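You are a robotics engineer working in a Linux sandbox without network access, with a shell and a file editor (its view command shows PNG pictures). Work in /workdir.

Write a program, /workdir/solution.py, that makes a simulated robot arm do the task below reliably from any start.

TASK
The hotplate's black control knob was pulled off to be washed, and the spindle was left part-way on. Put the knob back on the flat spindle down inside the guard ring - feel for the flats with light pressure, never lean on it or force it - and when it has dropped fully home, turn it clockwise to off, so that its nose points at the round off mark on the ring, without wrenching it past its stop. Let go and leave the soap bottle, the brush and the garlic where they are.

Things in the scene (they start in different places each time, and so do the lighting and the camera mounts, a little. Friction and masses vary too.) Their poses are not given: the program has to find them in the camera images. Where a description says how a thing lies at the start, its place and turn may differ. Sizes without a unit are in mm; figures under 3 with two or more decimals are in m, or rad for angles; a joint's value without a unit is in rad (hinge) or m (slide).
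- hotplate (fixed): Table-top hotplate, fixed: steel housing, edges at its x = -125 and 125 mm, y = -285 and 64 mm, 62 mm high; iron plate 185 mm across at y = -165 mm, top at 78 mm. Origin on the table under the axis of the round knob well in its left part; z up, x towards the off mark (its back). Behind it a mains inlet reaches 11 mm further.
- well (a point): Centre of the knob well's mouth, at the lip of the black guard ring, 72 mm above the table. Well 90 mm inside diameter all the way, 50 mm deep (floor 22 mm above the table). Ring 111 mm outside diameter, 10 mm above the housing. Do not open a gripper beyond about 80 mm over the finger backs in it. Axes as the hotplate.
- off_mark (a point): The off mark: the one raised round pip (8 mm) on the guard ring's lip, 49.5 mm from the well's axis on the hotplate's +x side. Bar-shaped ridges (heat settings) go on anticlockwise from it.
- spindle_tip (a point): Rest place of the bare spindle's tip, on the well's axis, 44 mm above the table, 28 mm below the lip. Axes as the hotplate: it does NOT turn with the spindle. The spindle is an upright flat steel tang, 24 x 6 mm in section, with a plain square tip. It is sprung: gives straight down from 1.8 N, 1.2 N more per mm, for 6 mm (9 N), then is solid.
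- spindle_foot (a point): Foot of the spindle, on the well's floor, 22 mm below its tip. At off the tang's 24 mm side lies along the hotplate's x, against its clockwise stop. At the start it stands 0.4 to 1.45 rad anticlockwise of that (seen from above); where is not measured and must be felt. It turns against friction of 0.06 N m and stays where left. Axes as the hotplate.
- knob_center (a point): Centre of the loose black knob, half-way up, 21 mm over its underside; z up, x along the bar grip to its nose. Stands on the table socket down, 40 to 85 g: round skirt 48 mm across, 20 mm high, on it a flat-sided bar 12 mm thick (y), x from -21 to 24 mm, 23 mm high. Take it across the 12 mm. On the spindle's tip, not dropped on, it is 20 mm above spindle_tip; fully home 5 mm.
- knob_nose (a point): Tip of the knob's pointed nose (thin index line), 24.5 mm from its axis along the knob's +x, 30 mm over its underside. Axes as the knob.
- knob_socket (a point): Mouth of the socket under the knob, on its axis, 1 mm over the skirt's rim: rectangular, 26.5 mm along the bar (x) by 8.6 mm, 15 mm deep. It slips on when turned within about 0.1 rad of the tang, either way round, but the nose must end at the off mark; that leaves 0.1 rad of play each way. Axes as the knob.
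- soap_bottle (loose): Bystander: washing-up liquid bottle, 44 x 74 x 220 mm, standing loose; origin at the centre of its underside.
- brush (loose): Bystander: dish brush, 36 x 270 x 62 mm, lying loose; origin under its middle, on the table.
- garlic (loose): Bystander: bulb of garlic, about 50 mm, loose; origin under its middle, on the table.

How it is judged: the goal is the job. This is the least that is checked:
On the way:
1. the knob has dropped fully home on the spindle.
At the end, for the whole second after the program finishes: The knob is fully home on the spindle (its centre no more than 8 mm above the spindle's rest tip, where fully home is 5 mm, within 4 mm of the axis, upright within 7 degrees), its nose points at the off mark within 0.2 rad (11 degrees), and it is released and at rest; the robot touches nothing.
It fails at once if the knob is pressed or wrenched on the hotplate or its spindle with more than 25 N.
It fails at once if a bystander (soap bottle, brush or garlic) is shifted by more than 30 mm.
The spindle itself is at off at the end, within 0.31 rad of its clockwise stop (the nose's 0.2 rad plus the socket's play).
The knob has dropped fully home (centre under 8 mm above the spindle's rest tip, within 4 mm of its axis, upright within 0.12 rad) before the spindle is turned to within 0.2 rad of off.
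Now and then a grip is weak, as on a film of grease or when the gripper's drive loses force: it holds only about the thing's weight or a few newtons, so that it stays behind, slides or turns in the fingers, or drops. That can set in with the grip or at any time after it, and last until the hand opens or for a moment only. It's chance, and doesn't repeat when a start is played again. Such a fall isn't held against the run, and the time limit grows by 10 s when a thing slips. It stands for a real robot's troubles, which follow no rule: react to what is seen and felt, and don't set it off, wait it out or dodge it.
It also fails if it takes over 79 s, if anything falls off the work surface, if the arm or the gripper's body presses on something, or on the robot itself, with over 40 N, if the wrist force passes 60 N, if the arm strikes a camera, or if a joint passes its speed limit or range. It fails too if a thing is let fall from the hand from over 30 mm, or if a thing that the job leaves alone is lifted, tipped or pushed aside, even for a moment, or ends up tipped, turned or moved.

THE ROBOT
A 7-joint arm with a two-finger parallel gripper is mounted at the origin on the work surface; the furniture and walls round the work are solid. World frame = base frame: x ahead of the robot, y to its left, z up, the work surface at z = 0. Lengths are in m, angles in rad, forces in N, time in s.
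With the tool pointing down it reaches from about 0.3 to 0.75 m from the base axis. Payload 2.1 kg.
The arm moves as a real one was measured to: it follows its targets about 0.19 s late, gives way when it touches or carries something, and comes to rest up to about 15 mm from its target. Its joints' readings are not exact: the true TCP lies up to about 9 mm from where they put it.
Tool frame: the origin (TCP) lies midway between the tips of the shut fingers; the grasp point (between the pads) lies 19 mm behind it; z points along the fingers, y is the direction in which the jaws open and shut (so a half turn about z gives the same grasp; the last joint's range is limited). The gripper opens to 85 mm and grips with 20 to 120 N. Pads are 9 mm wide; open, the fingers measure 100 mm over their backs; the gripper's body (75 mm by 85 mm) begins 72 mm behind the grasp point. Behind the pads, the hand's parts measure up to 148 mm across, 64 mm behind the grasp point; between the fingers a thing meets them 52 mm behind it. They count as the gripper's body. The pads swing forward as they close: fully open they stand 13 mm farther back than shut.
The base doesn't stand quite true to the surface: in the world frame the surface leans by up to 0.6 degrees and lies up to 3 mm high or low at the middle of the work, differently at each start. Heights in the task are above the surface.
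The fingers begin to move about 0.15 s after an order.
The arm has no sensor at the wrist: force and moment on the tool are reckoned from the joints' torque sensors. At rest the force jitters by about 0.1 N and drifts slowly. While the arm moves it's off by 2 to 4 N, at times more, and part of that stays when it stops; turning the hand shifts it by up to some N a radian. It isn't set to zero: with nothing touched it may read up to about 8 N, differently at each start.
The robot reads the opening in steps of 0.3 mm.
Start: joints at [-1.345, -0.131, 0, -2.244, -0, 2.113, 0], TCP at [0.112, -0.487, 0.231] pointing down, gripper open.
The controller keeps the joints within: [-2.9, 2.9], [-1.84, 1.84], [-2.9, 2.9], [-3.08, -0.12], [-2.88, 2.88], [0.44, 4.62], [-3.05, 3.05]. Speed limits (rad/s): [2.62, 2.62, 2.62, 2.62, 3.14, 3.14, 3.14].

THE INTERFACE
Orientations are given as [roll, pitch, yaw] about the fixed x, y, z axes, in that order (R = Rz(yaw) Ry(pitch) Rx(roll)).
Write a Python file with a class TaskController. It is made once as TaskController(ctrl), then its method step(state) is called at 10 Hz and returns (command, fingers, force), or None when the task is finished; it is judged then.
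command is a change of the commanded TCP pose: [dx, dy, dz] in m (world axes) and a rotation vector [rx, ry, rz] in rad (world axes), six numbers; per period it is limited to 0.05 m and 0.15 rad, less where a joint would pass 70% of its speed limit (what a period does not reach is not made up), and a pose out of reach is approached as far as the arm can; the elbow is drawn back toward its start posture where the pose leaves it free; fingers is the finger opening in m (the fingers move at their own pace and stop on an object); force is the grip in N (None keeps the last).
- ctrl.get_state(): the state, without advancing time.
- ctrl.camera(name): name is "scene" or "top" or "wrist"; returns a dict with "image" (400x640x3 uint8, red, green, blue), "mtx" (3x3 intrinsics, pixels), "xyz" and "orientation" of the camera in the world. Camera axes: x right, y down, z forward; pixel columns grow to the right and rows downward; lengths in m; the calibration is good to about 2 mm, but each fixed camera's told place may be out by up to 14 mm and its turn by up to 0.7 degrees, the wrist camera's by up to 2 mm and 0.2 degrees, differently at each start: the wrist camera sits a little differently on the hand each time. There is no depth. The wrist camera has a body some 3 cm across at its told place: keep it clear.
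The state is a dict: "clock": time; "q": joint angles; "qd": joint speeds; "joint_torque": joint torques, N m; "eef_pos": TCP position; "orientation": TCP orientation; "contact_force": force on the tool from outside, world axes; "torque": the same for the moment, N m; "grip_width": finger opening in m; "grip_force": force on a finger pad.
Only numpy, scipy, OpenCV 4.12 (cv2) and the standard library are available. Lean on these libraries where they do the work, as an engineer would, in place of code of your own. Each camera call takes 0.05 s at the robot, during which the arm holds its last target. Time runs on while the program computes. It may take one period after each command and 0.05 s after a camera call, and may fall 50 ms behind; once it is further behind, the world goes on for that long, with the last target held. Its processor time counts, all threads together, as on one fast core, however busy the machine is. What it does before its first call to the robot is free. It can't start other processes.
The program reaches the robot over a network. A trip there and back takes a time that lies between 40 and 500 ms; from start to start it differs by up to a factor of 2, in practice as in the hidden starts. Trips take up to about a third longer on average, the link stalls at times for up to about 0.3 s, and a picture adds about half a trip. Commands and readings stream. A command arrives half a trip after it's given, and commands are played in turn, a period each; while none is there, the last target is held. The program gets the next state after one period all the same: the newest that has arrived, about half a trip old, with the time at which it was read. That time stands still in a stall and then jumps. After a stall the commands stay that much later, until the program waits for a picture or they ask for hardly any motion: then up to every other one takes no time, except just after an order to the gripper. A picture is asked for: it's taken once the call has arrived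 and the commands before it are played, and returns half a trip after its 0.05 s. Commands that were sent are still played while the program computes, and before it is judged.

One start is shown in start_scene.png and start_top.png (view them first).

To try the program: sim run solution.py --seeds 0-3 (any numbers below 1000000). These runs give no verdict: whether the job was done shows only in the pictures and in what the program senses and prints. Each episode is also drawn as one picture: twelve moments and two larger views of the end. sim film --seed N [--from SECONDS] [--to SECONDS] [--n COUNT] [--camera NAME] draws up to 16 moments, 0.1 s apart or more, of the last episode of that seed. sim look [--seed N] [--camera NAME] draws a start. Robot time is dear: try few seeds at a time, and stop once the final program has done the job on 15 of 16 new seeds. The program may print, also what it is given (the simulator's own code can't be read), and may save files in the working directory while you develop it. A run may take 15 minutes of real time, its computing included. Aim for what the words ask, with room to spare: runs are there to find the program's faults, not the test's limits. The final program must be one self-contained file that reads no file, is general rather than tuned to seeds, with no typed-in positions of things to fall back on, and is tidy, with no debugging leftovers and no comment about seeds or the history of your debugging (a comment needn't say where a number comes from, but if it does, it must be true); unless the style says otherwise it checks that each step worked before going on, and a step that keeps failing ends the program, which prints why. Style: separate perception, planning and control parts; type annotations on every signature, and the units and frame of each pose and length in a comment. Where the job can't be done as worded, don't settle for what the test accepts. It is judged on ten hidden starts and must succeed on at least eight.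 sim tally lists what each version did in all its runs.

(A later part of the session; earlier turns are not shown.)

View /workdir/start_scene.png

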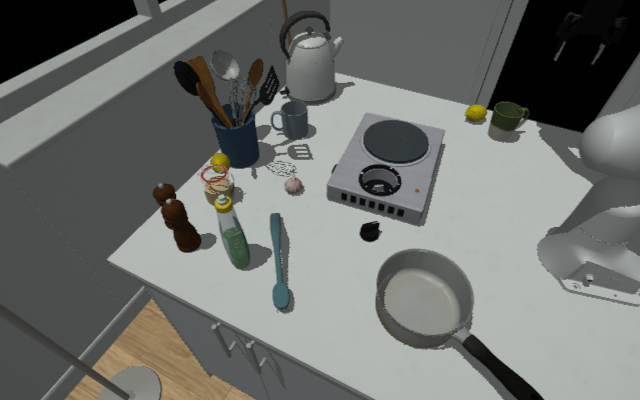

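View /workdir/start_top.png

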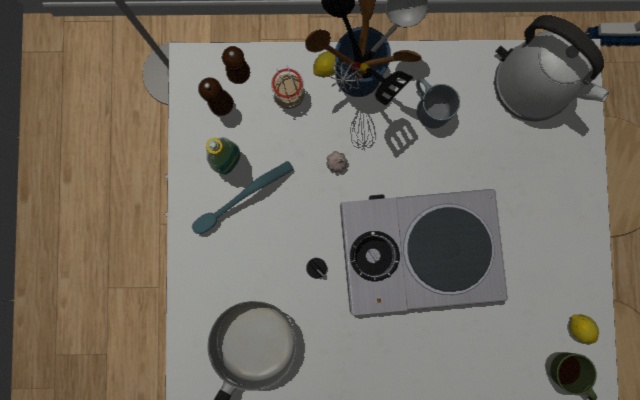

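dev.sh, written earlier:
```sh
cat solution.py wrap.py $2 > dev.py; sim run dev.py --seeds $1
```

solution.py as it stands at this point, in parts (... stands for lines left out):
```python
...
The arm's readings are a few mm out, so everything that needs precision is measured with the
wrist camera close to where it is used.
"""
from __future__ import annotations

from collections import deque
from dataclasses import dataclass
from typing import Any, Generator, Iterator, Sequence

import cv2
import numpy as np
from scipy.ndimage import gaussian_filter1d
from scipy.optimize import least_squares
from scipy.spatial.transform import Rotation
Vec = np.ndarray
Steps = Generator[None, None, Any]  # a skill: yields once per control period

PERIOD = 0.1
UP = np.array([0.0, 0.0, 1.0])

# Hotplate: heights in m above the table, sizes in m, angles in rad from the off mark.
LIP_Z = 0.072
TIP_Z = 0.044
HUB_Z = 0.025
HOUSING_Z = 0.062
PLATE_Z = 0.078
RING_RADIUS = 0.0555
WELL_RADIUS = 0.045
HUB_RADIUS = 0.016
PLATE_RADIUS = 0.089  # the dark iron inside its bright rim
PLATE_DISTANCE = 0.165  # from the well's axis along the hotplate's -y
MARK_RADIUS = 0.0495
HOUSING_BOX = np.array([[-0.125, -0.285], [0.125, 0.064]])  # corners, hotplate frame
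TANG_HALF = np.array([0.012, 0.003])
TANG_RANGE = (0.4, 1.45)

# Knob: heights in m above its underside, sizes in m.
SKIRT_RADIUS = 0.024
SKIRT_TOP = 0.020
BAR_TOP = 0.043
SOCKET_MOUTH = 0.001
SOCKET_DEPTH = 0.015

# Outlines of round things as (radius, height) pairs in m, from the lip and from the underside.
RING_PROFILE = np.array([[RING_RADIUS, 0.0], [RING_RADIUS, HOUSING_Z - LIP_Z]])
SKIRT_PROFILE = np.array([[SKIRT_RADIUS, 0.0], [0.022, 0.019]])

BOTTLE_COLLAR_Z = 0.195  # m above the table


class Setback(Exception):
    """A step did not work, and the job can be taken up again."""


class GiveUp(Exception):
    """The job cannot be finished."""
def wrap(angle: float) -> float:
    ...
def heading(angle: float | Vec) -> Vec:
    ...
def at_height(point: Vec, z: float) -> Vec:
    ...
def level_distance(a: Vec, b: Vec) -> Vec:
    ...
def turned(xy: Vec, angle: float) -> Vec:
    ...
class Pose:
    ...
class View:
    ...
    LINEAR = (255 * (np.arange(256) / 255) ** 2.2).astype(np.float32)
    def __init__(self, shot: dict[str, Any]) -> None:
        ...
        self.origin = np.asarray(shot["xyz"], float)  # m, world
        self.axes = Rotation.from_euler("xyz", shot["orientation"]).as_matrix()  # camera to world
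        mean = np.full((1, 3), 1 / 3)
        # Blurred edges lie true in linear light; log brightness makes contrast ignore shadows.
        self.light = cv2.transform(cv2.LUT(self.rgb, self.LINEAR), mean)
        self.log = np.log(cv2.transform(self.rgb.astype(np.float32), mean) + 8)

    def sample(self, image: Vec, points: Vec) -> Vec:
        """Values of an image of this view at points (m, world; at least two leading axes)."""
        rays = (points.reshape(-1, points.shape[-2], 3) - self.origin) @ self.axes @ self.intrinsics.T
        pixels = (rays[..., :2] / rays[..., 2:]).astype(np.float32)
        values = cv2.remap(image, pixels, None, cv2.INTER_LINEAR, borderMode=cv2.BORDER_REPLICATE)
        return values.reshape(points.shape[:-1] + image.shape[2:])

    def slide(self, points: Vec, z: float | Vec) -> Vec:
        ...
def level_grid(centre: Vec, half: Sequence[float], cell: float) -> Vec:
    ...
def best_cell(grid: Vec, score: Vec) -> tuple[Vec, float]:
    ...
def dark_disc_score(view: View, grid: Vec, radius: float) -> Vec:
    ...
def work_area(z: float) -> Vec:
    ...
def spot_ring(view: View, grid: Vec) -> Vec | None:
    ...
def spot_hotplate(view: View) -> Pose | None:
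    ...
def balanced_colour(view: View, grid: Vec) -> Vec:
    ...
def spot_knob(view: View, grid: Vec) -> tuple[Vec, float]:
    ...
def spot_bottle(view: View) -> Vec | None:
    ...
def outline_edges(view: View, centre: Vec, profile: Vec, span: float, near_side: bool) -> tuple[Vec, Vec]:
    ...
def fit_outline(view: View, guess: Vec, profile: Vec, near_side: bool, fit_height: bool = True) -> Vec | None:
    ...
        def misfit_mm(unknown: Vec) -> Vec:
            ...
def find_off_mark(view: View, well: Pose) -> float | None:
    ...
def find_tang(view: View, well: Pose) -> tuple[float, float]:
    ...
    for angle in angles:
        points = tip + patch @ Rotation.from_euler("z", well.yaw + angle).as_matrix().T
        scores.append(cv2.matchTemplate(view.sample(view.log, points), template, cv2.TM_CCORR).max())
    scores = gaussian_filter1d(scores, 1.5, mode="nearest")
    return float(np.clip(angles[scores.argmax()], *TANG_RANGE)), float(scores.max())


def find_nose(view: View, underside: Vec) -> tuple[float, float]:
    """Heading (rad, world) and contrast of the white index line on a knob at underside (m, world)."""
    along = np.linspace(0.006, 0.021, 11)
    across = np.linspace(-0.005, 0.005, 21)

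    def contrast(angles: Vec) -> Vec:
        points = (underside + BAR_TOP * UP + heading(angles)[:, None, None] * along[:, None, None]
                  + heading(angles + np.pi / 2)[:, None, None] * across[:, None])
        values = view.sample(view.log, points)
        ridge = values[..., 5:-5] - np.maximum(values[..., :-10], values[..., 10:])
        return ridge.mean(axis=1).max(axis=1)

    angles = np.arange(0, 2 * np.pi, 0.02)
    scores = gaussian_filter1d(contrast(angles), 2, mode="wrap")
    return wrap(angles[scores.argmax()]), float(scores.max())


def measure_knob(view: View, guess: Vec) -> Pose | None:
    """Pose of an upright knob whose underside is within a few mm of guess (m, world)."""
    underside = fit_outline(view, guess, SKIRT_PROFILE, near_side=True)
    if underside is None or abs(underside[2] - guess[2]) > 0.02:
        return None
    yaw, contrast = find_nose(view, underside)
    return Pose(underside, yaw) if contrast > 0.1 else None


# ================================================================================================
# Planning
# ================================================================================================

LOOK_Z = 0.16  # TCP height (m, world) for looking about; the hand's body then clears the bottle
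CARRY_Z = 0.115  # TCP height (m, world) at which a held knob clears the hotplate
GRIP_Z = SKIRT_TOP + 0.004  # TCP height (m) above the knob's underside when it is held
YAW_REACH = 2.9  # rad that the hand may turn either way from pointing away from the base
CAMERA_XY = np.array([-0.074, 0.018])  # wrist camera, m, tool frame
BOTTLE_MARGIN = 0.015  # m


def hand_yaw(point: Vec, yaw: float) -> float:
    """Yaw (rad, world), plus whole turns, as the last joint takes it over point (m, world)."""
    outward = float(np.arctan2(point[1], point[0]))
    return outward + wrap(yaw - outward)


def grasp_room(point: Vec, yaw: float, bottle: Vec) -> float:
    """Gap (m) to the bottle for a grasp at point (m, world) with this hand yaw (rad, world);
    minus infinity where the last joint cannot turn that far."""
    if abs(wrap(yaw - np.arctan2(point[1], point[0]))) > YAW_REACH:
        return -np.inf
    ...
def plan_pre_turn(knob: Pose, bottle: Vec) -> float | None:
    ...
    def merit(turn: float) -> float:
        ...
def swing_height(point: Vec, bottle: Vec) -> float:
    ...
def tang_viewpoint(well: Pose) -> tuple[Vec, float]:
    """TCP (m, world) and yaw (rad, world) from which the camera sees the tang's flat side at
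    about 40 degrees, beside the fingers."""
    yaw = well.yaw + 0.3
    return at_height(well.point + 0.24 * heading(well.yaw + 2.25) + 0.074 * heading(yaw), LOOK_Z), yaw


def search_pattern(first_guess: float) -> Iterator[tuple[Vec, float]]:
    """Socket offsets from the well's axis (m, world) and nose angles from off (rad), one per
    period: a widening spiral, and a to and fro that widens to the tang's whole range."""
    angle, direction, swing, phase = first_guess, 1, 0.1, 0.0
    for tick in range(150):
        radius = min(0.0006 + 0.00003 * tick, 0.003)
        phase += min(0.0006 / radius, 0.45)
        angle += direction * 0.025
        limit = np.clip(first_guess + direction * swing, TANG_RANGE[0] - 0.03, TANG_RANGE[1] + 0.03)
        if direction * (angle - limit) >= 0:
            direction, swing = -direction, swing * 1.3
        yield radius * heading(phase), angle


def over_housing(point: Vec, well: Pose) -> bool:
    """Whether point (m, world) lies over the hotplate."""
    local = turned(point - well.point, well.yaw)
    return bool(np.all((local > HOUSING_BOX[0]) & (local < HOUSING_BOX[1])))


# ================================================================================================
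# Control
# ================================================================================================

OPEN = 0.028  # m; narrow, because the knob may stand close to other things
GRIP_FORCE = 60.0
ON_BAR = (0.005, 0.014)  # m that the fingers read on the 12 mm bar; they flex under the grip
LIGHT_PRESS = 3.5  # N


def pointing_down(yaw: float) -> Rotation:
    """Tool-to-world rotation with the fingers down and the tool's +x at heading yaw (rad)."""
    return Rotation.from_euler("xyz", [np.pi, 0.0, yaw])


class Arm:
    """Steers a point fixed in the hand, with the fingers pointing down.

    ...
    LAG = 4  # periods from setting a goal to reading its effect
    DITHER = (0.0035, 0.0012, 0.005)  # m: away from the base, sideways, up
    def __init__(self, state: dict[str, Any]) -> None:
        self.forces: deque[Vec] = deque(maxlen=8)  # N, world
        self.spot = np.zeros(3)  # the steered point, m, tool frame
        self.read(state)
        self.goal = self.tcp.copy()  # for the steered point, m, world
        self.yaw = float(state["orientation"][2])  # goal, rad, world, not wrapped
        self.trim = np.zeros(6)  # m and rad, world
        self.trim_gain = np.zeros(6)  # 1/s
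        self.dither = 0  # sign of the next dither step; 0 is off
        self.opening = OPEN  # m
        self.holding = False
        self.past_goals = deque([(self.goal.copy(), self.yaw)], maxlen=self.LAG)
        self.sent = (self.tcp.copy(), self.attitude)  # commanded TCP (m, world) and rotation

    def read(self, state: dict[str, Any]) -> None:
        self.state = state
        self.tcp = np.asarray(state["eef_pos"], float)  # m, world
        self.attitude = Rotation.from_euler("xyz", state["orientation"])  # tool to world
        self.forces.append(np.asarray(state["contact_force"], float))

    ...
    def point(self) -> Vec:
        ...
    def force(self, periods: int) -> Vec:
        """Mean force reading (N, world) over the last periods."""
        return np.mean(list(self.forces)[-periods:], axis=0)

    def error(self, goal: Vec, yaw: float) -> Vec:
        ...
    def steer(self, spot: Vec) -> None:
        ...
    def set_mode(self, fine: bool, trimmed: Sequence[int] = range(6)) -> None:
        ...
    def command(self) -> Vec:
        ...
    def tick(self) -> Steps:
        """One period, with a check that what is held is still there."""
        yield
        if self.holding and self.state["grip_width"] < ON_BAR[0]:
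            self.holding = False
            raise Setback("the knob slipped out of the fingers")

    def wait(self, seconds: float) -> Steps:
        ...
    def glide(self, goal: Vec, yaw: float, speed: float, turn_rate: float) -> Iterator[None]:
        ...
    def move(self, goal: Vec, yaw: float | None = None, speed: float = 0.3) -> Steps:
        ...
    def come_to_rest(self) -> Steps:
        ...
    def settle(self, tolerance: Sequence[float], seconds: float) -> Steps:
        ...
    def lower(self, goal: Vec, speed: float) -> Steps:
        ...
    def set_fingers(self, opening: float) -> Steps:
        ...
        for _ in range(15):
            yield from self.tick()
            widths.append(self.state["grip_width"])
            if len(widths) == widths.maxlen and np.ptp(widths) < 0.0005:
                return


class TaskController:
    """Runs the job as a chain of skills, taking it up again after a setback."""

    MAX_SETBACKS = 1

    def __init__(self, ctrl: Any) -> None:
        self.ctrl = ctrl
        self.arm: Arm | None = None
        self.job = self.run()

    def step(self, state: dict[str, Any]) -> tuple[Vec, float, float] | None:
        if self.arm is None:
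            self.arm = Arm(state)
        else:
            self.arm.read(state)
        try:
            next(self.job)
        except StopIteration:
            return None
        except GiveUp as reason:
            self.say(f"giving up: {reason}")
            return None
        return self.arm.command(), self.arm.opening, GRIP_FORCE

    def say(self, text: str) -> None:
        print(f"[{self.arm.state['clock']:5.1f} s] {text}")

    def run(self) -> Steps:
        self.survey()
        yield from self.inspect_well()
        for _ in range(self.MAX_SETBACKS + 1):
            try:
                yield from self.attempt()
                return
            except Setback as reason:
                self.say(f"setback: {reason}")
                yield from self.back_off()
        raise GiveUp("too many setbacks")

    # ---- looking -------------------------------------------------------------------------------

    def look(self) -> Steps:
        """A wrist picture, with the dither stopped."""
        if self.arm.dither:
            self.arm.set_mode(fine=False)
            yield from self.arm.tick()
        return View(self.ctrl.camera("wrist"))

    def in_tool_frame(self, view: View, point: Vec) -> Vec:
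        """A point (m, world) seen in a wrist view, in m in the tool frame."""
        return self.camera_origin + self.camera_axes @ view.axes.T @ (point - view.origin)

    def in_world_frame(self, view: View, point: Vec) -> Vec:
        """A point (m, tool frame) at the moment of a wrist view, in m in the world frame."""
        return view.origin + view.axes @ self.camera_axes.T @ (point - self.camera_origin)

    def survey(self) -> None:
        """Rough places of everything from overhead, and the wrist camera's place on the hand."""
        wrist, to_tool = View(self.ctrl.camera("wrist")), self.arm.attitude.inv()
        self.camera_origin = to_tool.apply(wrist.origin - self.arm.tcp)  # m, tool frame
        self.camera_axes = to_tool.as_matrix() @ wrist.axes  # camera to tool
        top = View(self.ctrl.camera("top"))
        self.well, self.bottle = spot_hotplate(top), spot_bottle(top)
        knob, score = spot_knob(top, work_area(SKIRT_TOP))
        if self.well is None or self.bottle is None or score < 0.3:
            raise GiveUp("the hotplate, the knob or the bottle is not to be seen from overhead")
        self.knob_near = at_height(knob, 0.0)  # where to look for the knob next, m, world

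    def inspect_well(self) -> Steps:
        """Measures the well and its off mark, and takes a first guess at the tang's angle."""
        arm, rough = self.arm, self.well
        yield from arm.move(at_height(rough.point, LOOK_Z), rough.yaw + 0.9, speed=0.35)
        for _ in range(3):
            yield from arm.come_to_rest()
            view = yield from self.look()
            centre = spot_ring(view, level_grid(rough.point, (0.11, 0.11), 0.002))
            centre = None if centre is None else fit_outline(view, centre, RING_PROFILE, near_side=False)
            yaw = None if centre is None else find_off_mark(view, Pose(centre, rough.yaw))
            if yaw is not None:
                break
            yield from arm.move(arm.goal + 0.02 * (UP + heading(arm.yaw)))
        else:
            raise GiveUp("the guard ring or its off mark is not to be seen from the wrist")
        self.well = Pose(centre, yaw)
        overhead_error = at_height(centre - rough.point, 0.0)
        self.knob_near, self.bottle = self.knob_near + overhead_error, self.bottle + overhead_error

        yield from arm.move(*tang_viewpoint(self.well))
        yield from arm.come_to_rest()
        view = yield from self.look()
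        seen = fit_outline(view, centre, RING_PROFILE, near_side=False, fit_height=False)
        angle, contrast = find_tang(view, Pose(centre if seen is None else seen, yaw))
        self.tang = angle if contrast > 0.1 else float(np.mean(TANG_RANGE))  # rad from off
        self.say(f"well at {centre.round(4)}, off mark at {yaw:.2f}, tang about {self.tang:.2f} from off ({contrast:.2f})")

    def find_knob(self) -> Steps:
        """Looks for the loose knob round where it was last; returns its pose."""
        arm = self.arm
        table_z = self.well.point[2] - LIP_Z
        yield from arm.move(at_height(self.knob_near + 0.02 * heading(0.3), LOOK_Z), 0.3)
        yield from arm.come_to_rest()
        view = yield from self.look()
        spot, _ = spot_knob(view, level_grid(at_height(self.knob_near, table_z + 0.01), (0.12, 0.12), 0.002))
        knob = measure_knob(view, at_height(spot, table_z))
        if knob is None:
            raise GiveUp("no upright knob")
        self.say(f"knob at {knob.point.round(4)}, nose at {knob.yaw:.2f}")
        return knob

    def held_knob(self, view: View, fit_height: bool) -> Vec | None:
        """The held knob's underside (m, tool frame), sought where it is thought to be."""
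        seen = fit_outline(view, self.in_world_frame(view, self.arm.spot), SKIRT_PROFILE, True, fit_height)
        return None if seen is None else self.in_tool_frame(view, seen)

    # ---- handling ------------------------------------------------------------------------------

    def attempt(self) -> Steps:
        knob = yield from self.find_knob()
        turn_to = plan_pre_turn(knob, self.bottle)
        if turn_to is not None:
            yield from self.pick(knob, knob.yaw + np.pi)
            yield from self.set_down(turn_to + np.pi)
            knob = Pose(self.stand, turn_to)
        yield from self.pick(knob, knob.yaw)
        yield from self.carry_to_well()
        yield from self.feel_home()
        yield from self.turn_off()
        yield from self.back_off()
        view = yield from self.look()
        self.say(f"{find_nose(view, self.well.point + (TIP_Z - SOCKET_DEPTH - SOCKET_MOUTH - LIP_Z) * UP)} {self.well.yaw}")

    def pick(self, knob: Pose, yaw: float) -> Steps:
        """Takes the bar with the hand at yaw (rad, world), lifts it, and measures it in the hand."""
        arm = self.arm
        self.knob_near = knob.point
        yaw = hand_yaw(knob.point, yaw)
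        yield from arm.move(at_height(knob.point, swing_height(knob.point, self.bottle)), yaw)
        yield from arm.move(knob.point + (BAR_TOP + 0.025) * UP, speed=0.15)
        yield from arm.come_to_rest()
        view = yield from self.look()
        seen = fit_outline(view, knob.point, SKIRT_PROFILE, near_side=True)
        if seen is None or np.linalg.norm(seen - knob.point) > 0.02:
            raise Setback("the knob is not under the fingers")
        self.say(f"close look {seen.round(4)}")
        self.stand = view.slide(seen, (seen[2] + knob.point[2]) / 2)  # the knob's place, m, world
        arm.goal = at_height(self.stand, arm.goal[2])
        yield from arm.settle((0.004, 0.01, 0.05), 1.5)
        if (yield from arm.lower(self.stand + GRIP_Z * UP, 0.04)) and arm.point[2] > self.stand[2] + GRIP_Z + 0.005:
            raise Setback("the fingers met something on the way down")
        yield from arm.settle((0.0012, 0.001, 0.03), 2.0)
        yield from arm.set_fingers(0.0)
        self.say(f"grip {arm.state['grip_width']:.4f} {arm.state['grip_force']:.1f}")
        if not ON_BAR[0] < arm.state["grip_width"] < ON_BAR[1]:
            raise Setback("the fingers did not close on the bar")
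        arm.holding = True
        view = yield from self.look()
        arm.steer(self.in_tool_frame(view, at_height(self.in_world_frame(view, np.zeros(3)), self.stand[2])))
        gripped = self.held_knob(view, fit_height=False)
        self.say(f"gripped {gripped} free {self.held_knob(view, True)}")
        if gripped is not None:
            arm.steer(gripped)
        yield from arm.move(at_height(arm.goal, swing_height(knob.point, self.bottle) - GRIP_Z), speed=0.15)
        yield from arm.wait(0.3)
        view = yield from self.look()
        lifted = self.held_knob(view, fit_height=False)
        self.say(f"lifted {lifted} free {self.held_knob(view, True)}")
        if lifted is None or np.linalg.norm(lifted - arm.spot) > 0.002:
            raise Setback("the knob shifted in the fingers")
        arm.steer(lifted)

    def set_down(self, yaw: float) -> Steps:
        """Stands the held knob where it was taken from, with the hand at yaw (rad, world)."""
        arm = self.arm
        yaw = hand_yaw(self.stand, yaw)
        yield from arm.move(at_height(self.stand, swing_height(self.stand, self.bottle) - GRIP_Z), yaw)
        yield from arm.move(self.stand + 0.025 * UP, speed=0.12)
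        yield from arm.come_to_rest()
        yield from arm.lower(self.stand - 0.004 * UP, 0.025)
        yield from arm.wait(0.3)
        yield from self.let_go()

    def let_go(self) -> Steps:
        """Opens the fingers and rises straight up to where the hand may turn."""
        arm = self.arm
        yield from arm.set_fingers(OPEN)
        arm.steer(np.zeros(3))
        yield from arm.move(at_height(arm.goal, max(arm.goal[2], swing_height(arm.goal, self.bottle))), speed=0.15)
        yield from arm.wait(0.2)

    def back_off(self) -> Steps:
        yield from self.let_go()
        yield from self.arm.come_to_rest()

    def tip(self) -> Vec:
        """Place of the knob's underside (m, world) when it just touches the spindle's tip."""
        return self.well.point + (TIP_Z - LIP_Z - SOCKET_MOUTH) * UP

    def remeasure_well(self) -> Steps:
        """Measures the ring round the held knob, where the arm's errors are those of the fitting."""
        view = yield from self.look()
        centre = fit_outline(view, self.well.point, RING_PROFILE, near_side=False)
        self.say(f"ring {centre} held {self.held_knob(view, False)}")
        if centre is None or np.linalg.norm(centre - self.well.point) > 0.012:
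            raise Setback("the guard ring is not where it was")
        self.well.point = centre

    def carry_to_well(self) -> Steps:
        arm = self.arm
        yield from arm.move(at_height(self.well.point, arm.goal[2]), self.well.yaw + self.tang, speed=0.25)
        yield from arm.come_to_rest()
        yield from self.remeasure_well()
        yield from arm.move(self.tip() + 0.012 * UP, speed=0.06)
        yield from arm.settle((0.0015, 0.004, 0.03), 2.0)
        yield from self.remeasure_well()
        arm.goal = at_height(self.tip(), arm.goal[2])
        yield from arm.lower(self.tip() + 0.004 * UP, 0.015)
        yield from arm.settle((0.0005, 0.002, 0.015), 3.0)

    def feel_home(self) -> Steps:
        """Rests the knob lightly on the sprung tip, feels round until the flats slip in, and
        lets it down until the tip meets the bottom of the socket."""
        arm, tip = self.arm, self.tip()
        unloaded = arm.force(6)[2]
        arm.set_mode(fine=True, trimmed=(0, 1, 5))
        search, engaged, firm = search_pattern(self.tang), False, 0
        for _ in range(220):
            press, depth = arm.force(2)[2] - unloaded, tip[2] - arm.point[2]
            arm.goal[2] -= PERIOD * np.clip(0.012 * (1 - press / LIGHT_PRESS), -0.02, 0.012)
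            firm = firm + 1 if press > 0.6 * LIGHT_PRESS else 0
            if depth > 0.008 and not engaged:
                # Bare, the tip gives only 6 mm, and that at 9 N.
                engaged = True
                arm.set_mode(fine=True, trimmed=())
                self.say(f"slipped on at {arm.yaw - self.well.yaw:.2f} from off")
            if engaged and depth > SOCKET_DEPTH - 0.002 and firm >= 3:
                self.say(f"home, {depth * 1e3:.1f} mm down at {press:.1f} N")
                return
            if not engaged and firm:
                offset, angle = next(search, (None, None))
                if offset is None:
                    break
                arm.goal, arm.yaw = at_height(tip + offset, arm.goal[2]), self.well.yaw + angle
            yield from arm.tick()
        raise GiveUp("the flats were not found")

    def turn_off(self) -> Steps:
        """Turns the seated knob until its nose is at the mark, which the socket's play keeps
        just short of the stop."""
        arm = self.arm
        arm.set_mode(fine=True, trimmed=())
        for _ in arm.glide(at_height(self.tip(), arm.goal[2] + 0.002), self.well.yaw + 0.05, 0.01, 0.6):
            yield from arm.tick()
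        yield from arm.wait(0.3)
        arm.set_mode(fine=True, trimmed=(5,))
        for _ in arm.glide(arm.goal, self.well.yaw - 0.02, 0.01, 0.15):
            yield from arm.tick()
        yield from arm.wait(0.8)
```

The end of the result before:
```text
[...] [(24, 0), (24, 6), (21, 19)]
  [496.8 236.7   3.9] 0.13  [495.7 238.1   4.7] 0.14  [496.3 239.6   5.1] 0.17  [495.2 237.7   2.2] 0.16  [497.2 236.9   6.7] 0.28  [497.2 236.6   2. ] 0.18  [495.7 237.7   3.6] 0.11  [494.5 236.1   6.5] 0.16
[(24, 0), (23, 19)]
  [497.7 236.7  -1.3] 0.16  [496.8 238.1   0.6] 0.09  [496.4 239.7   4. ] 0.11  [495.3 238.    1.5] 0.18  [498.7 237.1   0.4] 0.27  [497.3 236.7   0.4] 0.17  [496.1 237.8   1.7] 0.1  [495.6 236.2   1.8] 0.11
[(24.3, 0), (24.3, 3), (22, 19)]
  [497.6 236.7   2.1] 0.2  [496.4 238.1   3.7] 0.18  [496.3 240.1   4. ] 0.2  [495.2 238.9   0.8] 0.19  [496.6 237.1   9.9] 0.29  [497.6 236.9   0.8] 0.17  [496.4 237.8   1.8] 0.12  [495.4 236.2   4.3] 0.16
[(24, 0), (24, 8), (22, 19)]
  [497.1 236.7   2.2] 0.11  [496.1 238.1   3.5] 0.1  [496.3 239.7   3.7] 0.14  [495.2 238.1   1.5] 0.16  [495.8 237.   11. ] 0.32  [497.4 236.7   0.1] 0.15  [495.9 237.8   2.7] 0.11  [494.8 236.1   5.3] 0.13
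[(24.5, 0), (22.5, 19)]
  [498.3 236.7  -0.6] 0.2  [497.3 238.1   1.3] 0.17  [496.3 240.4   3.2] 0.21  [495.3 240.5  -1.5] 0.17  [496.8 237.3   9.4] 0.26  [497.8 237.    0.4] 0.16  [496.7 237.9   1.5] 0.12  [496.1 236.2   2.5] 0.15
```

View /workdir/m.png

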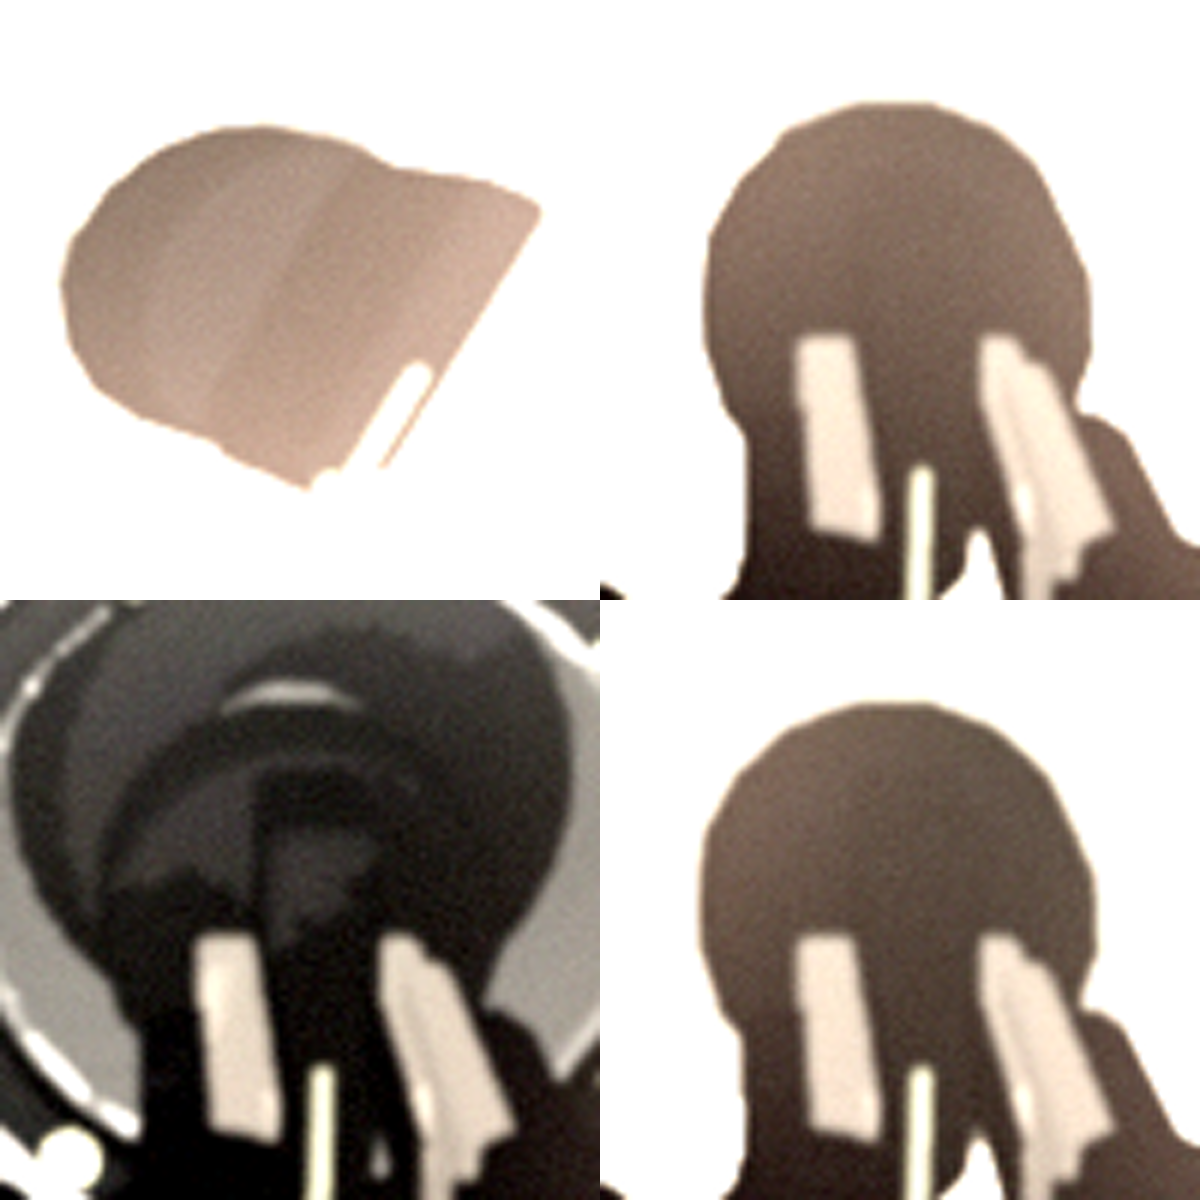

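```bash
cd /workdir; python3 - <<'E'
s=open('solution.py').read()
def rep(a,b):
    global s
    assert s.count(a)==1,(a,s.count(a));s=s.replace(a,b)
def between(a,b,new):
    global s
    i=s.index(a);j=s.index(b,i) if b else len(s);s=s[:i]+new+s[j:]
rep("[0.022, 0.019]","[0.023, 0.019]")
rep("HUB_Z = 0.025\n","")
rep("SOCKET_DEPTH = 0.015\n","""SOCKET_DEPTH = 0.015

# Height (m) of the knob's underside from the well's lip when it rests on the tip, and when home.
ON_TIP = TIP_Z - SOCKET_MOUTH - LIP_Z
HOME = ON_TIP - SOCKET_DEPTH
""")
between("def find_nose","# =====",'''def find_nose(view: View, underside: Vec) -> tuple[float, float]:
    """Heading (rad, world) and contrast of the white index line on a knob at underside (m, world)."""
    along = np.linspace(0.006, 0.021, 11)
    across = np.linspace(-0.005, 0.005, 21)
    angles = np.arange(0, 2 * np.pi, 0.03)
    points = (underside + BAR_TOP * UP + heading(angles)[:, None, None] * along[:, None, None]
              + heading(angles + np.pi / 2)[:, None, None] * across[:, None])
    values = view.sample(view.log, points)
    ridge = values[..., 5:-5] - np.maximum(values[..., :-10], values[..., 10:])
    scores = gaussian_filter1d(ridge.mean(axis=1).max(axis=1), 1.5, mode="wrap")
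    best = scores.argmax()
    weights = np.maximum(values[best] - np.median(values[best]) - 0.3 * scores[best], 0) + 1e-6
    slant = np.polyfit(along, weights @ across / weights.sum(axis=1), 1)[0]
    return wrap(angles[best] + np.clip(slant, -0.1, 0.1)), float(scores[best])


def measure_knob(view: View, guess: Vec) -> Pose | None:
    """Pose of an upright knob whose underside is within a few mm of guess (m, world)."""
    underside = fit_outline(view, guess, SKIRT_PROFILE, near_side=True)
    if underside is None or abs(underside[2] - guess[2]) > 0.02:
        return None
    yaw, contrast = find_nose(view, underside)
    return Pose(underside, yaw) if contrast > LINE_CONTRAST else None


def knob_in_well(view: View, lip: Vec) -> Pose | None:
    """Pose of an upright knob in the well whose lip is at lip (m, world).  Seen from beside,
    its index line meets the well's axis only at the right height: home, or on the tip."""
    seen = [(*find_nose(view, lip + z * UP), z) for z in (HOME, ON_TIP)]
    yaw, contrast, z = max(seen, key=lambda each: each[1])
    return Pose(lip + z * UP, yaw) if contrast > LINE_CONTRAST else None


def picture_shift(before: View, now: View, point: Vec) -> float:
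    """How far (pixels) what lay round point (m, world) in the earlier picture has moved."""
    reach, half = 12, 14
    column, row = np.rint(before.pixels(point)).astype(int)
    patch = before.log[row - half:row + half, column - half // 3:column + half // 3 + 1]
    window = now.log[row - half - reach:row + half + reach, column - half // 3 - 2:column + half // 3 + 3]
    _, _, _, (_, down) = cv2.minMaxLoc(cv2.matchTemplate(window, patch, cv2.TM_CCOEFF_NORMED))
    return float(abs(down - reach))


''')
rep("BOTTLE_COLLAR_Z = 0.195  # m above the table\n","BOTTLE_COLLAR_Z = 0.195  # m above the table\nLINE_CONTRAST = 0.12  # least log brightness by which the knob's index line stands out\n")
between("    def sample(self","    def slide",'''    def pixels(self, points: Vec) -> Vec:
        """Column and row at which points (m, world) appear."""
        rays = (points - self.origin) @ self.axes @ self.intrinsics.T
        return (rays[..., :2] / rays[..., 2:]).astype(np.float32)

    def sample(self, image: Vec, points: Vec) -> Vec:
        """Values of an image of this view at points (m, world)."""
        pixels = self.pixels(points.reshape(-1, points.shape[-2], 3))
        values = cv2.remap(image, pixels, None, cv2.INTER_LINEAR, borderMode=cv2.BORDER_REPLICATE)
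        return values.reshape(points.shape[:-1] + image.shape[2:])

''')
rep("def search_pattern(",'''def well_viewpoint(well: Pose, nose: float) -> Vec:
    """TCP (m, world) for a hand at yaw nose (rad, world) that puts the camera beside a knob in
    the well whose nose points that way."""
    return at_height(well.point + 0.05 * heading(nose) + 0.085 * heading(nose + np.pi / 2), CARRY_Z + 0.01)


def search_pattern(''')
rep("range(150)","range(110)")
between("def over_housing","# =====",'''def support_height(point: Vec, well: Pose) -> float:
    """Height (m, world) of the table or the hotplate under point (m, world)."""
    local = turned(point - well.point, well.yaw)
    table = well.point[2] - LIP_Z
    if np.hypot(local[0], local[1] + PLATE_DISTANCE) < PLATE_RADIUS:
        return table + PLATE_Z
    return table + HOUSING_Z * bool(np.all((local > HOUSING_BOX[0]) & (local < HOUSING_BOX[1])))


''')
rep("CAMERA_XY =","PARK = np.array([0.3, -0.3, 0.23])  # TCP (m, world) that leaves the overhead view free\nCAMERA_XY =")
rep("LIGHT_PRESS = 3.5  # N\n","""LIGHT_PRESS = 3.5  # N
STOP_TORQUE = 0.3  # N m; more than this while turning means that the stop is reached
OFF_AIM = -0.04  # rad from the mark; the socket's 0.1 rad of play keeps this short of the stop
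OFF_TOLERANCE = 0.1  # rad
""")
between("class TaskController","",'''class TaskController:
    """Looks where the knob is, does what is still to be done, and looks again."""

    MAX_ROUNDS = 6

    def __init__(self, ctrl: Any) -> None:
        self.ctrl = ctrl
        self.job = self.run()
        self.arm: Arm | None = None
        self.camera_origin: Vec  # wrist camera, m, tool frame
        self.camera_axes: Vec  # wrist camera to tool
        self.overhead_error: Vec  # to add to places seen from overhead, m, world
        self.well: Pose
        self.bottle: Vec  # its collar, m, world
        self.tang: float  # best guess of the tang's angle from off, rad
        self.knob_near: Vec  # where to look for the knob first, m, world
        self.stand: Vec  # where the loose knob last stood, m, world
        self.grip_view: View | None = None  # the knob as it was measured in the hand

    def step(self, state: dict[str, Any]) -> tuple[Vec, float, float] | None:
        if self.arm is None:
            self.arm = Arm(state)
        else:
            self.arm.read(state)
        try:
            next(self.job)
        except StopIteration:
            return None
        except GiveUp as reason:
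            self.say(f"giving up: {reason}")
            return None
        return self.arm.command(), self.arm.opening, GRIP_FORCE

    def say(self, text: str) -> None:
        print(f"[{self.arm.state['clock']:5.1f} s] {text}")

    def run(self) -> Steps:
        self.survey()
        yield from self.inspect_well()
        for rounds_left in range(self.MAX_ROUNDS, -1, -1):
            try:
                yield from self.free_hand()
                knob = yield from self.find_knob()
                if self.is_home(knob) and abs(wrap(knob.yaw - self.well.yaw)) < OFF_TOLERANCE:
                    self.say("done: the knob is home and points at off")
                    return
                if rounds_left:
                    yield from self.fit_and_turn(knob)
            except Setback as reason:
                self.say(f"setback: {reason}")
                if self.arm.lost_at is not None:
                    self.knob_near, self.arm.lost_at = self.arm.lost_at, None
        raise GiveUp("too many setbacks")

    def fit_and_turn(self, knob: Pose) -> Steps:
        if self.in_well(knob.point):
            unloaded = yield from self.grip_in_well(knob)
        else:
            turn_to = plan_pre_turn(knob, self.bottle)
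            if turn_to is not None:
                yield from self.pick(knob, knob.yaw + np.pi)
                yield from self.set_down(turn_to + np.pi)
                knob = Pose(self.stand, turn_to)
            yield from self.pick(knob, knob.yaw)
        if not self.is_home(knob):
            unloaded = yield from self.line_up()
        yield from self.feel_home(unloaded)
        yield from self.turn_off()
        yield from self.let_go()

    def in_well(self, point: Vec) -> bool:
        """Whether point (m, world) is in or over the well."""
        return bool(level_distance(point, self.well.point) < WELL_RADIUS)

    def is_home(self, knob: Pose) -> bool:
        return self.in_well(knob.point) and knob.point[2] - self.well.point[2] < (HOME + ON_TIP) / 2

    # ---- looking -------------------------------------------------------------------------------

    def look(self) -> Steps:
        """A wrist picture, with the dither stopped."""
        if self.arm.dither:
            self.arm.set_mode(fine=False)
            yield from self.arm.tick()
        return View(self.ctrl.camera("wrist"))

    def look_from(self, tcp: Vec, yaw: float, speed: float = 0.3) -> Steps:
        """A wrist picture from a TCP pose (m, rad, world)."""
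        yield from self.arm.move(tcp, yaw, speed)
        yield from self.arm.come_to_rest()
        return (yield from self.look())

    def in_tool_frame(self, view: View, point: Vec) -> Vec:
        """A point (m, world) seen in a wrist view, in m in the tool frame."""
        return self.camera_origin + self.camera_axes @ view.axes.T @ (point - view.origin)

    def in_world_frame(self, view: View, point: Vec) -> Vec:
        """A point (m, tool frame) at the moment of a wrist view, in m in the world frame."""
        return view.origin + view.axes @ self.camera_axes.T @ (point - self.camera_origin)

    def survey(self) -> None:
        """Rough places of everything from overhead, and the wrist camera's place on the hand."""
        wrist, to_tool = View(self.ctrl.camera("wrist")), self.arm.attitude.inv()
        self.camera_origin = to_tool.apply(wrist.origin - self.arm.tcp)
        self.camera_axes = to_tool.as_matrix() @ wrist.axes
        top = View(self.ctrl.camera("top"))
        self.well, self.bottle = spot_hotplate(top), spot_bottle(top)
        self.knob_near, score = spot_knob(top, work_area(SKIRT_TOP))
        if self.well is None or self.bottle is None or score < 0.3:
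            raise GiveUp("the hotplate, the knob or the bottle is not to be seen from overhead")

    def inspect_well(self) -> Steps:
        """Measures the well and its off mark, and takes a first guess at the tang's angle."""
        rough = self.well
        for turn in (0.9, 1.3, 0.5):
            view = yield from self.look_from(at_height(rough.point, LOOK_Z), rough.yaw + turn, speed=0.35)
            lip = spot_ring(view, level_grid(rough.point, (0.11, 0.11), 0.002))
            lip = None if lip is None else fit_outline(view, lip, RING_PROFILE, near_side=False)
            off = None if lip is None else find_off_mark(view, Pose(lip, rough.yaw))
            if off is not None:
                break
        else:
            raise GiveUp("the guard ring or its off mark is not to be seen from the wrist")
        self.well = Pose(lip, off)
        self.overhead_error = at_height(lip - rough.point, 0.0)
        self.knob_near, self.bottle = self.knob_near + self.overhead_error, self.bottle + self.overhead_error

        view = yield from self.look_from(*tang_viewpoint(self.well))
        angle, contrast = find_tang(view, Pose(self.lip_in(view), off))
        self.tang = angle if contrast > 0.1 else float(np.mean(TANG_RANGE))
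        self.say(f"well at {lip.round(4)}, off mark at {off:.2f}, tang about {self.tang:.2f} rad from off ({contrast:.2f})")

    def lip_in(self, view: View) -> Vec:
        """Centre of the lip (m, world) as a slanting view has it, or else as it was last measured."""
        seen = fit_outline(view, self.well.point, RING_PROFILE, near_side=False, fit_height=False)
        return self.well.point if seen is None else seen

    def remeasure_well(self, view: View) -> None:
        """Measures the ring from close above, where the arm's errors are those of the fitting."""
        lip = fit_outline(view, self.well.point, RING_PROFILE, near_side=False)
        self.say(f"DBG ring {lip}")
        if lip is None or np.linalg.norm(lip - self.well.point) > 0.012:
            raise Setback("the guard ring is not to be seen where it was")
        self.well.point = lip

    def find_knob(self) -> Steps:
        """The knob's pose: sought where it was last, then in the well, then from overhead."""
        began_in_well = self.in_well(self.knob_near)
        knob = None if began_in_well else (yield from self.look_round(self.knob_near))
        if knob is None:
            nose = self.well.yaw + self.tang
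            view = yield from self.look_from(well_viewpoint(self.well, nose), nose)
            knob = knob_in_well(view, self.lip_in(view))
        if knob is None and began_in_well:
            knob = yield from self.look_round(self.knob_near)
        if knob is None:
            yield from self.arm.move(at_height(self.arm.goal, PARK[2]))
            yield from self.arm.move(PARK, 0.0)
            yield from self.arm.come_to_rest()
            spot, _ = spot_knob(View(self.ctrl.camera("top")), work_area(SKIRT_TOP))
            knob = yield from self.look_round(spot + self.overhead_error)
        if knob is None:
            raise GiveUp("the knob is not to be found standing upright")
        self.say(f"knob at {knob.point.round(4)}, nose {wrap(knob.yaw - self.well.yaw):.2f} rad from off")
        return knob

    def look_round(self, place: Vec) -> Steps:
        """Pose of the knob if it stands on the table or the hotplate near place (m, world)."""
        yaw = 0.3
        view = yield from self.look_from(at_height(place + 0.025 * heading(yaw), LOOK_Z), yaw)
        table = self.well.point[2] - LIP_Z
        for z in (table, table + HOUSING_Z):
            spot, _ = spot_knob(view, level_grid(at_height(place, z + SKIRT_TOP / 2), (0.13, 0.13), 0.002))
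            knob = measure_knob(view, view.slide(spot, support_height(spot, self.well) + SKIRT_TOP / 2) - SKIRT_TOP / 2 * UP)
            if knob is not None:
                return knob
        return None

    def held_knob(self, view: View) -> Vec | None:
        """The held knob's underside (m, tool frame), sought where it is thought to be."""
        seen = fit_outline(view, self.in_world_frame(view, self.arm.spot), SKIRT_PROFILE, True, fit_height=False)
        return None if seen is None else self.in_tool_frame(view, seen)

    # ---- handling ------------------------------------------------------------------------------

    def close_on_bar(self, underside: Vec) -> Steps:
        """From just above a knob standing at underside (m, world), goes down and grips its bar.
        Returns the upward force reading (N) with nothing touched."""
        arm = self.arm
        arm.goal = at_height(underside, arm.goal[2])
        yield from arm.settle((0.004, 0.01, 0.05), 1.5)
        unloaded = arm.force(6)[2]
        grip = underside + GRIP_Z * UP
        if (yield from arm.lower(grip, 0.04)):
            raise Setback("the fingers met something on the way down")
        yield from arm.settle((0.0012, 0.001, 0.03), 2.0)
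        yield from arm.set_fingers(0.0)
        self.say(f"DBG grip {arm.state['grip_width']:.4f} {arm.state['grip_force']:.1f}")
        if not ON_BAR[0] < arm.state["grip_width"] < ON_BAR[1]:
            raise Setback("the fingers did not close on the bar")
        arm.holding = True
        arm.steer(np.array([0.0, 0.0, arm.tcp[2] - underside[2]]))
        return unloaded

    def pick(self, knob: Pose, yaw: float) -> Steps:
        """Takes the loose knob with the hand at yaw (rad, world), lifts it, and measures it in the hand."""
        arm = self.arm
        self.knob_near = knob.point
        swing_z = max(swing_height(knob.point, self.bottle), knob.point[2] + ABOVE_BAR)
        yield from arm.move(at_height(knob.point, swing_z), hand_yaw(knob.point, yaw))
        view = yield from self.look_from(knob.point + ABOVE_BAR * UP, arm.yaw, speed=0.15)
        seen = fit_outline(view, knob.point, SKIRT_PROFILE, near_side=True)
        if seen is None or np.linalg.norm(seen - knob.point) > 0.02:
            raise Setback("the knob is not under the fingers")
        self.say(f"DBG close look {seen.round(4)}")
        self.stand = view.slide(seen, 0.7 * seen[2] + 0.3 * knob.point[2])
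        yield from self.close_on_bar(self.stand)
        view = yield from self.look()
        gripped = self.held_knob(view)
        self.say(f"DBG gripped {gripped} free {self.in_tool_frame(view, fit_outline(view, self.in_world_frame(view, arm.spot), SKIRT_PROFILE, True))}")
        if gripped is not None:
            arm.steer(gripped)
        yield from self.rise()
        self.grip_view = view = yield from self.look()
        lifted = self.held_knob(view)
        self.say(f"DBG lifted {lifted}")
        if lifted is None or np.linalg.norm(lifted - arm.spot) > 0.002:
            raise Setback("the knob shifted in the fingers")
        arm.steer(lifted)

    def grip_in_well(self, knob: Pose) -> Steps:
        """Takes a knob that stands in the well; returns the unloaded upward force reading (N)."""
        angle, height = wrap(knob.yaw - self.well.yaw), knob.point[2] - self.well.point[2]
        if not -0.8 < angle < 2.4:
            raise GiveUp("the knob sits in the well the wrong way round")
        if self.is_home(knob):
            self.tang = angle
        self.knob_near, self.grip_view = self.well.point, None
        yield from self.arm.move(at_height(self.well.point, self.arm.goal[2]), self.well.yaw + angle)
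        view = yield from self.look_from(self.well.point + (height + ABOVE_BAR) * UP, self.arm.yaw, speed=0.1)
        self.remeasure_well(view)
        return (yield from self.close_on_bar(self.well.point + height * UP))

    def rise(self) -> Steps:
        """Straight up to where the hand, and what it holds, may turn and travel."""
        arm = self.arm
        z = swing_height(arm.goal, self.bottle) - GRIP_Z * arm.holding
        if arm.goal[2] < z - 0.001:
            yield from arm.move(at_height(arm.goal, z), speed=0.15)
            yield from arm.wait(0.3)

    def set_down(self, yaw: float) -> Steps:
        """Stands the held knob where it was taken from, with the hand at yaw (rad, world)."""
        arm = self.arm
        self.knob_near = self.stand
        z = max(arm.goal[2], swing_height(self.stand, self.bottle) - GRIP_Z)
        yield from arm.move(at_height(arm.goal, z), speed=0.15)
        yield from arm.move(at_height(self.stand, z), hand_yaw(self.stand, yaw))
        yield from arm.move(self.stand + 0.025 * UP, speed=0.12)
        yield from arm.come_to_rest()
        yield from arm.lower(self.stand - 0.004 * UP, 0.025)
        yield from arm.wait(0.4)
        yield from self.let_go()

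    def let_go(self) -> Steps:
        if self.arm.opening != OPEN:
            yield from self.arm.set_fingers(OPEN)
        self.arm.steer(np.zeros(3))
        yield from self.rise()

    def free_hand(self) -> Steps:
        """Leaves the hand open and clear of things; a knob still held goes back to where it stood."""
        if not self.arm.holding:
            yield from self.let_go()
            return
        yield from self.rise()
        yaw = self.arm.yaw
        if grasp_room(self.stand, yaw, self.bottle) < BOTTLE_MARGIN:
            yaw = max(yaw + np.arange(-1.5, 1.5, 0.1), key=lambda y: grasp_room(self.stand, y, self.bottle))
        yield from self.set_down(yaw)

    def line_up(self) -> Steps:
        """Brings the socket just over the spindle's tip; returns the unloaded upward force reading (N)."""
        arm = self.arm
        hover = (ON_TIP + 0.009) * UP
        nose = self.well.yaw + self.tang
        yield from arm.move(at_height(self.well.point, max(arm.goal[2], (self.well.point + hover)[2])), nose, speed=0.25)
        yield from arm.wait(0.3)
        yield from arm.move(self.well.point + hover + 0.003 * UP, speed=0.07)
        yield from arm.settle((0.002, 0.005, 0.03), 1.5)
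        view = yield from self.look()
        self.remeasure_well(view)
        if self.grip_view is not None:
            line_end = self.in_world_frame(self.grip_view, arm.spot + [0.003, 0.0, -BAR_TOP])
            self.say(f"DBG shift {picture_shift(self.grip_view, view, line_end)}")
            if picture_shift(self.grip_view, view, line_end) > 2:
                raise Setback("the knob slid in the fingers")
        arm.goal = self.well.point + hover - 0.003 * UP
        yield from arm.settle((0.0006, 0.003, 0.015), 2.5)
        return arm.force(6)[2]

    def feel_home(self, unloaded: float) -> Steps:
        """Rests the knob lightly on the sprung tip, feels round until the flats slip in, and lets
        it down until the tip meets the bottom of the socket.  unloaded: upward force reading (N)."""
        arm, on_tip = self.arm, self.well.point + ON_TIP * UP
        arm.set_mode(fine=True, trimmed=(0, 1, 5))
        search, engaged, firm = search_pattern(self.tang), False, 0
        for _ in range(170):
            press, depth = arm.force(2)[2] - unloaded, on_tip[2] - arm.point[2]
            arm.goal[2] -= PERIOD * np.clip(0.012 * (1 - press / LIGHT_PRESS), -0.02, 0.012)
            firm = firm + 1 if press > 0.6 * LIGHT_PRESS else 0
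            if depth > SOCKET_DEPTH + 0.012:
                raise Setback("the knob went down without meeting the spindle")
            if depth > 0.009 and not engaged:  # the bare tip gives only 6 mm, and that at 9 N
                engaged = True
                arm.set_mode(fine=True, trimmed=())
                self.say(f"slipped on {arm.yaw - self.well.yaw:.2f} rad from off")
            if engaged and depth > SOCKET_DEPTH - 0.002 and firm >= 4:
                self.say(f"home, {depth * 1e3:.1f} mm down at {press:.1f} N")
                return
            if not engaged and firm >= 2:
                offset, angle = next(search, (None, None))
                if offset is None:
                    break
                arm.goal, arm.yaw = at_height(on_tip + offset, arm.goal[2]), self.well.yaw + angle
            yield from arm.tick()
        raise Setback("the knob did not go home")

    def turn_off(self) -> Steps:
        """Turns the seated knob to the mark, the last part slowly and feeling for the stop."""
        arm, off = self.arm, self.well.yaw
        self.knob_near = self.well.point
        arm.set_mode(fine=True, trimmed=())
        for _ in arm.glide(at_height(self.well.point, arm.goal[2] + 0.002), off + 0.08, 0.01, 0.6):
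            yield from arm.tick()
        yield from arm.wait(0.4)
        self.tang = 0.0
        arm.set_mode(fine=True, trimmed=(5,))
        turning = arm.twist(6)
        for _ in chain(arm.glide(arm.goal, off + OFF_AIM, 0.01, 0.15), range(7)):
            yield from arm.tick()
            if arm.twist(2) - turning > STOP_TORQUE:
                self.say("felt the stop")
                arm.yaw += 0.02 - arm.error(arm.goal, arm.yaw)[5]
                return
''')
rep("from typing import","from itertools import chain\nfrom typing import")
rep("YAW_REACH =","ABOVE_BAR = BAR_TOP + 0.025  # TCP height (m) above the knob's underside for a close look\nYAW_REACH =")
rep("        self.forces: deque[Vec] = deque(maxlen=8)  # N, world\n","        self.loads: deque[Vec] = deque(maxlen=8)  # force (N) and moment (N m) on the tool, world\n")
rep('self.forces.append(np.asarray(state["contact_force"], float))','self.loads.append(np.r_[state["contact_force"], state["torque"]])')
rep("        return np.mean(list(self.forces)[-periods:], axis=0)\n",'''        return np.mean(list(self.loads)[-periods:], axis=0)[:3]

    def twist(self, periods: int) -> float:
        """Mean reading of the moment about the vertical (N m) over the last periods."""
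        return float(np.mean(list(self.loads)[-periods:], axis=0)[5])
''')
rep("        self.holding = False\n        self.past","        self.holding = False\n        self.lost_at: Vec | None = None  # where a held thing went missing, m, world\n        self.past")
rep("            self.holding = False\n            raise","            self.holding, self.lost_at = False, self.point\n            raise")
open('solution.py','w').write(s)
E
sh dev.sh 2-5
```

```text
seed 2: ran (30.57 s, 0.06 s of it while the program computed)
  peaks (forces smoothed over 0.04 s; joint_speed as a share of its limit): {'wrist_N': 4.76, 'joint_speed': 0.54}
  printed:
    [  5.4 s] well at [0.5577 0.0212 0.0696], off mark at -0.19, tang about 0.96 rad from off (0.62)
    [  6.6 s] knob at [0.5082 0.2811 0.0022], nose -0.41 rad from off
    [  8.6 s] DBG close look [0.508  0.2812 0.0007]
    [ 13.1 s] DBG grip 0.0094 60.2
    [ 13.1 s] DBG gripped [-0.00134131 -0.0010596   0.02375523] free [-0.0011767  -0.00107866  0.02445629]
    [ 14.4 s] DBG lifted [-0.00133646 -0.00112587  0.02375578]
    [ 18.2 s] DBG ring [0.55734226 0.0234588  0.07048007]
    [ 18.2 s] DBG shift 1.0
    [ 21.0 s] slipped on 0.96 rad from off
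    [ 21.9 s] home, 16.3 mm down at 3.8 N
    [ 28.9 s] knob at [0.5576 0.0213 0.0265], nose -0.08 rad from off
    [ 28.9 s] done: the knob is home and points at off
    d/r_75561.pkl
seed 3: ran (33.16 s, 0.06 s of it while the program computed)
  peaks (forces smoothed over 0.04 s; joint_speed as a share of its limit): {'wrist_N': 5.29, 'joint_speed': 0.43}
  printed:
    [  5.1 s] well at [ 0.5615 -0.0762  0.069 ], off mark at 0.05, tang about 0.48 rad from off (0.60)
    [  6.7 s] knob at [ 0.4452  0.3016 -0.0034], nose 3.12 rad from off
    [ 10.4 s] DBG close look [ 0.444   0.3026 -0.0016]
    [ 14.8 s] DBG grip 0.0091 60.7
    [ 14.8 s] DBG gripped [ 0.00119411 -0.00051484  0.02286496] free [ 0.00101573 -0.00049398  0.0221584 ]
    [ 16.2 s] DBG lifted [ 0.00121776 -0.00048431  0.02286458]
    [ 21.3 s] DBG ring [ 0.56122001 -0.07368733  0.06989176]
    [ 21.3 s] DBG shift 0.0
    [ 24.6 s] slipped on 0.48 rad from off
    [ 25.7 s] home, 16.6 mm down at 2.8 N
    [ 31.6 s] knob at [ 0.5612 -0.075   0.0259], nose -0.03 rad from off
    [ 31.6 s] done: the knob is home and points at off
    d/r_04050.pkl
seed 4: ran (45.04 s, 0.06 s of it while the program computed)
  peaks (forces smoothed over 0.04 s; joint_speed as a share of its limit): {'wrist_N': 6.52, 'joint_speed': 0.46}
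  printed:
    [  4.8 s] well at [ 0.5222 -0.0349  0.0732], off mark at -0.20, tang about 1.00 rad from off (0.63)
    [  6.9 s] knob at [0.483  0.4003 0.0016], nose 1.81 rad from off
    [  9.3 s] DBG close look [0.4815 0.401  0.0032]
    [ 13.6 s] DBG grip 0.0119 2.7
    [ 13.6 s] DBG gripped [-0.00052361 -0.0005486   0.02499708] free [-0.00060754 -0.00052633  0.02463617]
    [ 14.5 s] setback: the knob slipped out of the fingers
    [ 17.0 s] knob at [0.4877 0.4012 0.0017], nose 1.72 rad from off
    [ 19.2 s] DBG close look [0.4864 0.4022 0.0026]
    [ 24.2 s] DBG grip 0.0094 60.7
    [ 24.2 s] DBG gripped [-0.00135973 -0.00056393  0.02555789] free [-0.00146727 -0.00052681  0.025103  ]
    [ 25.6 s] DBG lifted [-0.00134455 -0.00058369  0.02555767]
    [ 30.0 s] DBG ring [ 0.52170273 -0.03274854  0.07386785]
    [ 30.0 s] DBG shift 0.0
    [ 35.2 s] slipped on 1.00 rad from off
    [ 36.3 s] home, 15.7 mm down at 3.6 N
    [ 43.4 s] knob at [ 0.5215 -0.0335  0.0299], nose 0.03 rad from off
    [ 43.4 s] done: the knob is home and points at off
    d/r_86408.pkl
seed 5: ran (30.17 s, 0.06 s of it while the program computed)
  peaks (forces smoothed over 0.04 s; joint_speed as a share of its limit): {'wrist_N': 5.18, 'joint_speed': 0.46}
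  printed:
    [  5.2 s] well at [0.5308 0.0659 0.0686], off mark at -0.11, tang about 0.44 rad from off (0.68)
    [  6.1 s] knob at [0.4816 0.2382 0.0021], nose -0.35 rad from off
    [  7.8 s] DBG close look [4.817e-01 2.412e-01 3.000e-04]
    [ 12.1 s] DBG grip 0.0091 60.4
    [ 12.1 s] DBG gripped [-0.00134449 -0.00112839  0.02349707] free [-0.00112059 -0.00118324  0.02450174]
    [ 13.3 s] DBG lifted [-0.00140277 -0.00122366  0.02349618]
    [ 16.9 s] DBG ring [0.53010515 0.06890874 0.06973163]
    [ 16.9 s] DBG shift 0.0
    [ 21.7 s] slipped on 0.44 rad from off
    [ 22.7 s] home, 15.6 mm down at 3.6 N
    [ 28.6 s] knob at [0.5299 0.0682 0.0257], nose -0.05 rad from off
    [ 28.6 s] done: the knob is home and points at off
    d/r_77816.pkl
seed 2 drawn, picture: /workdir/pics/film_9_2.png
seed 3 drawn, picture: /workdir/pics/film_9_3.png
seed 4 drawn, picture: /workdir/pics/film_9_4.png
seed 5 drawn, picture: /workdir/pics/film_9_5.png
4 run
```

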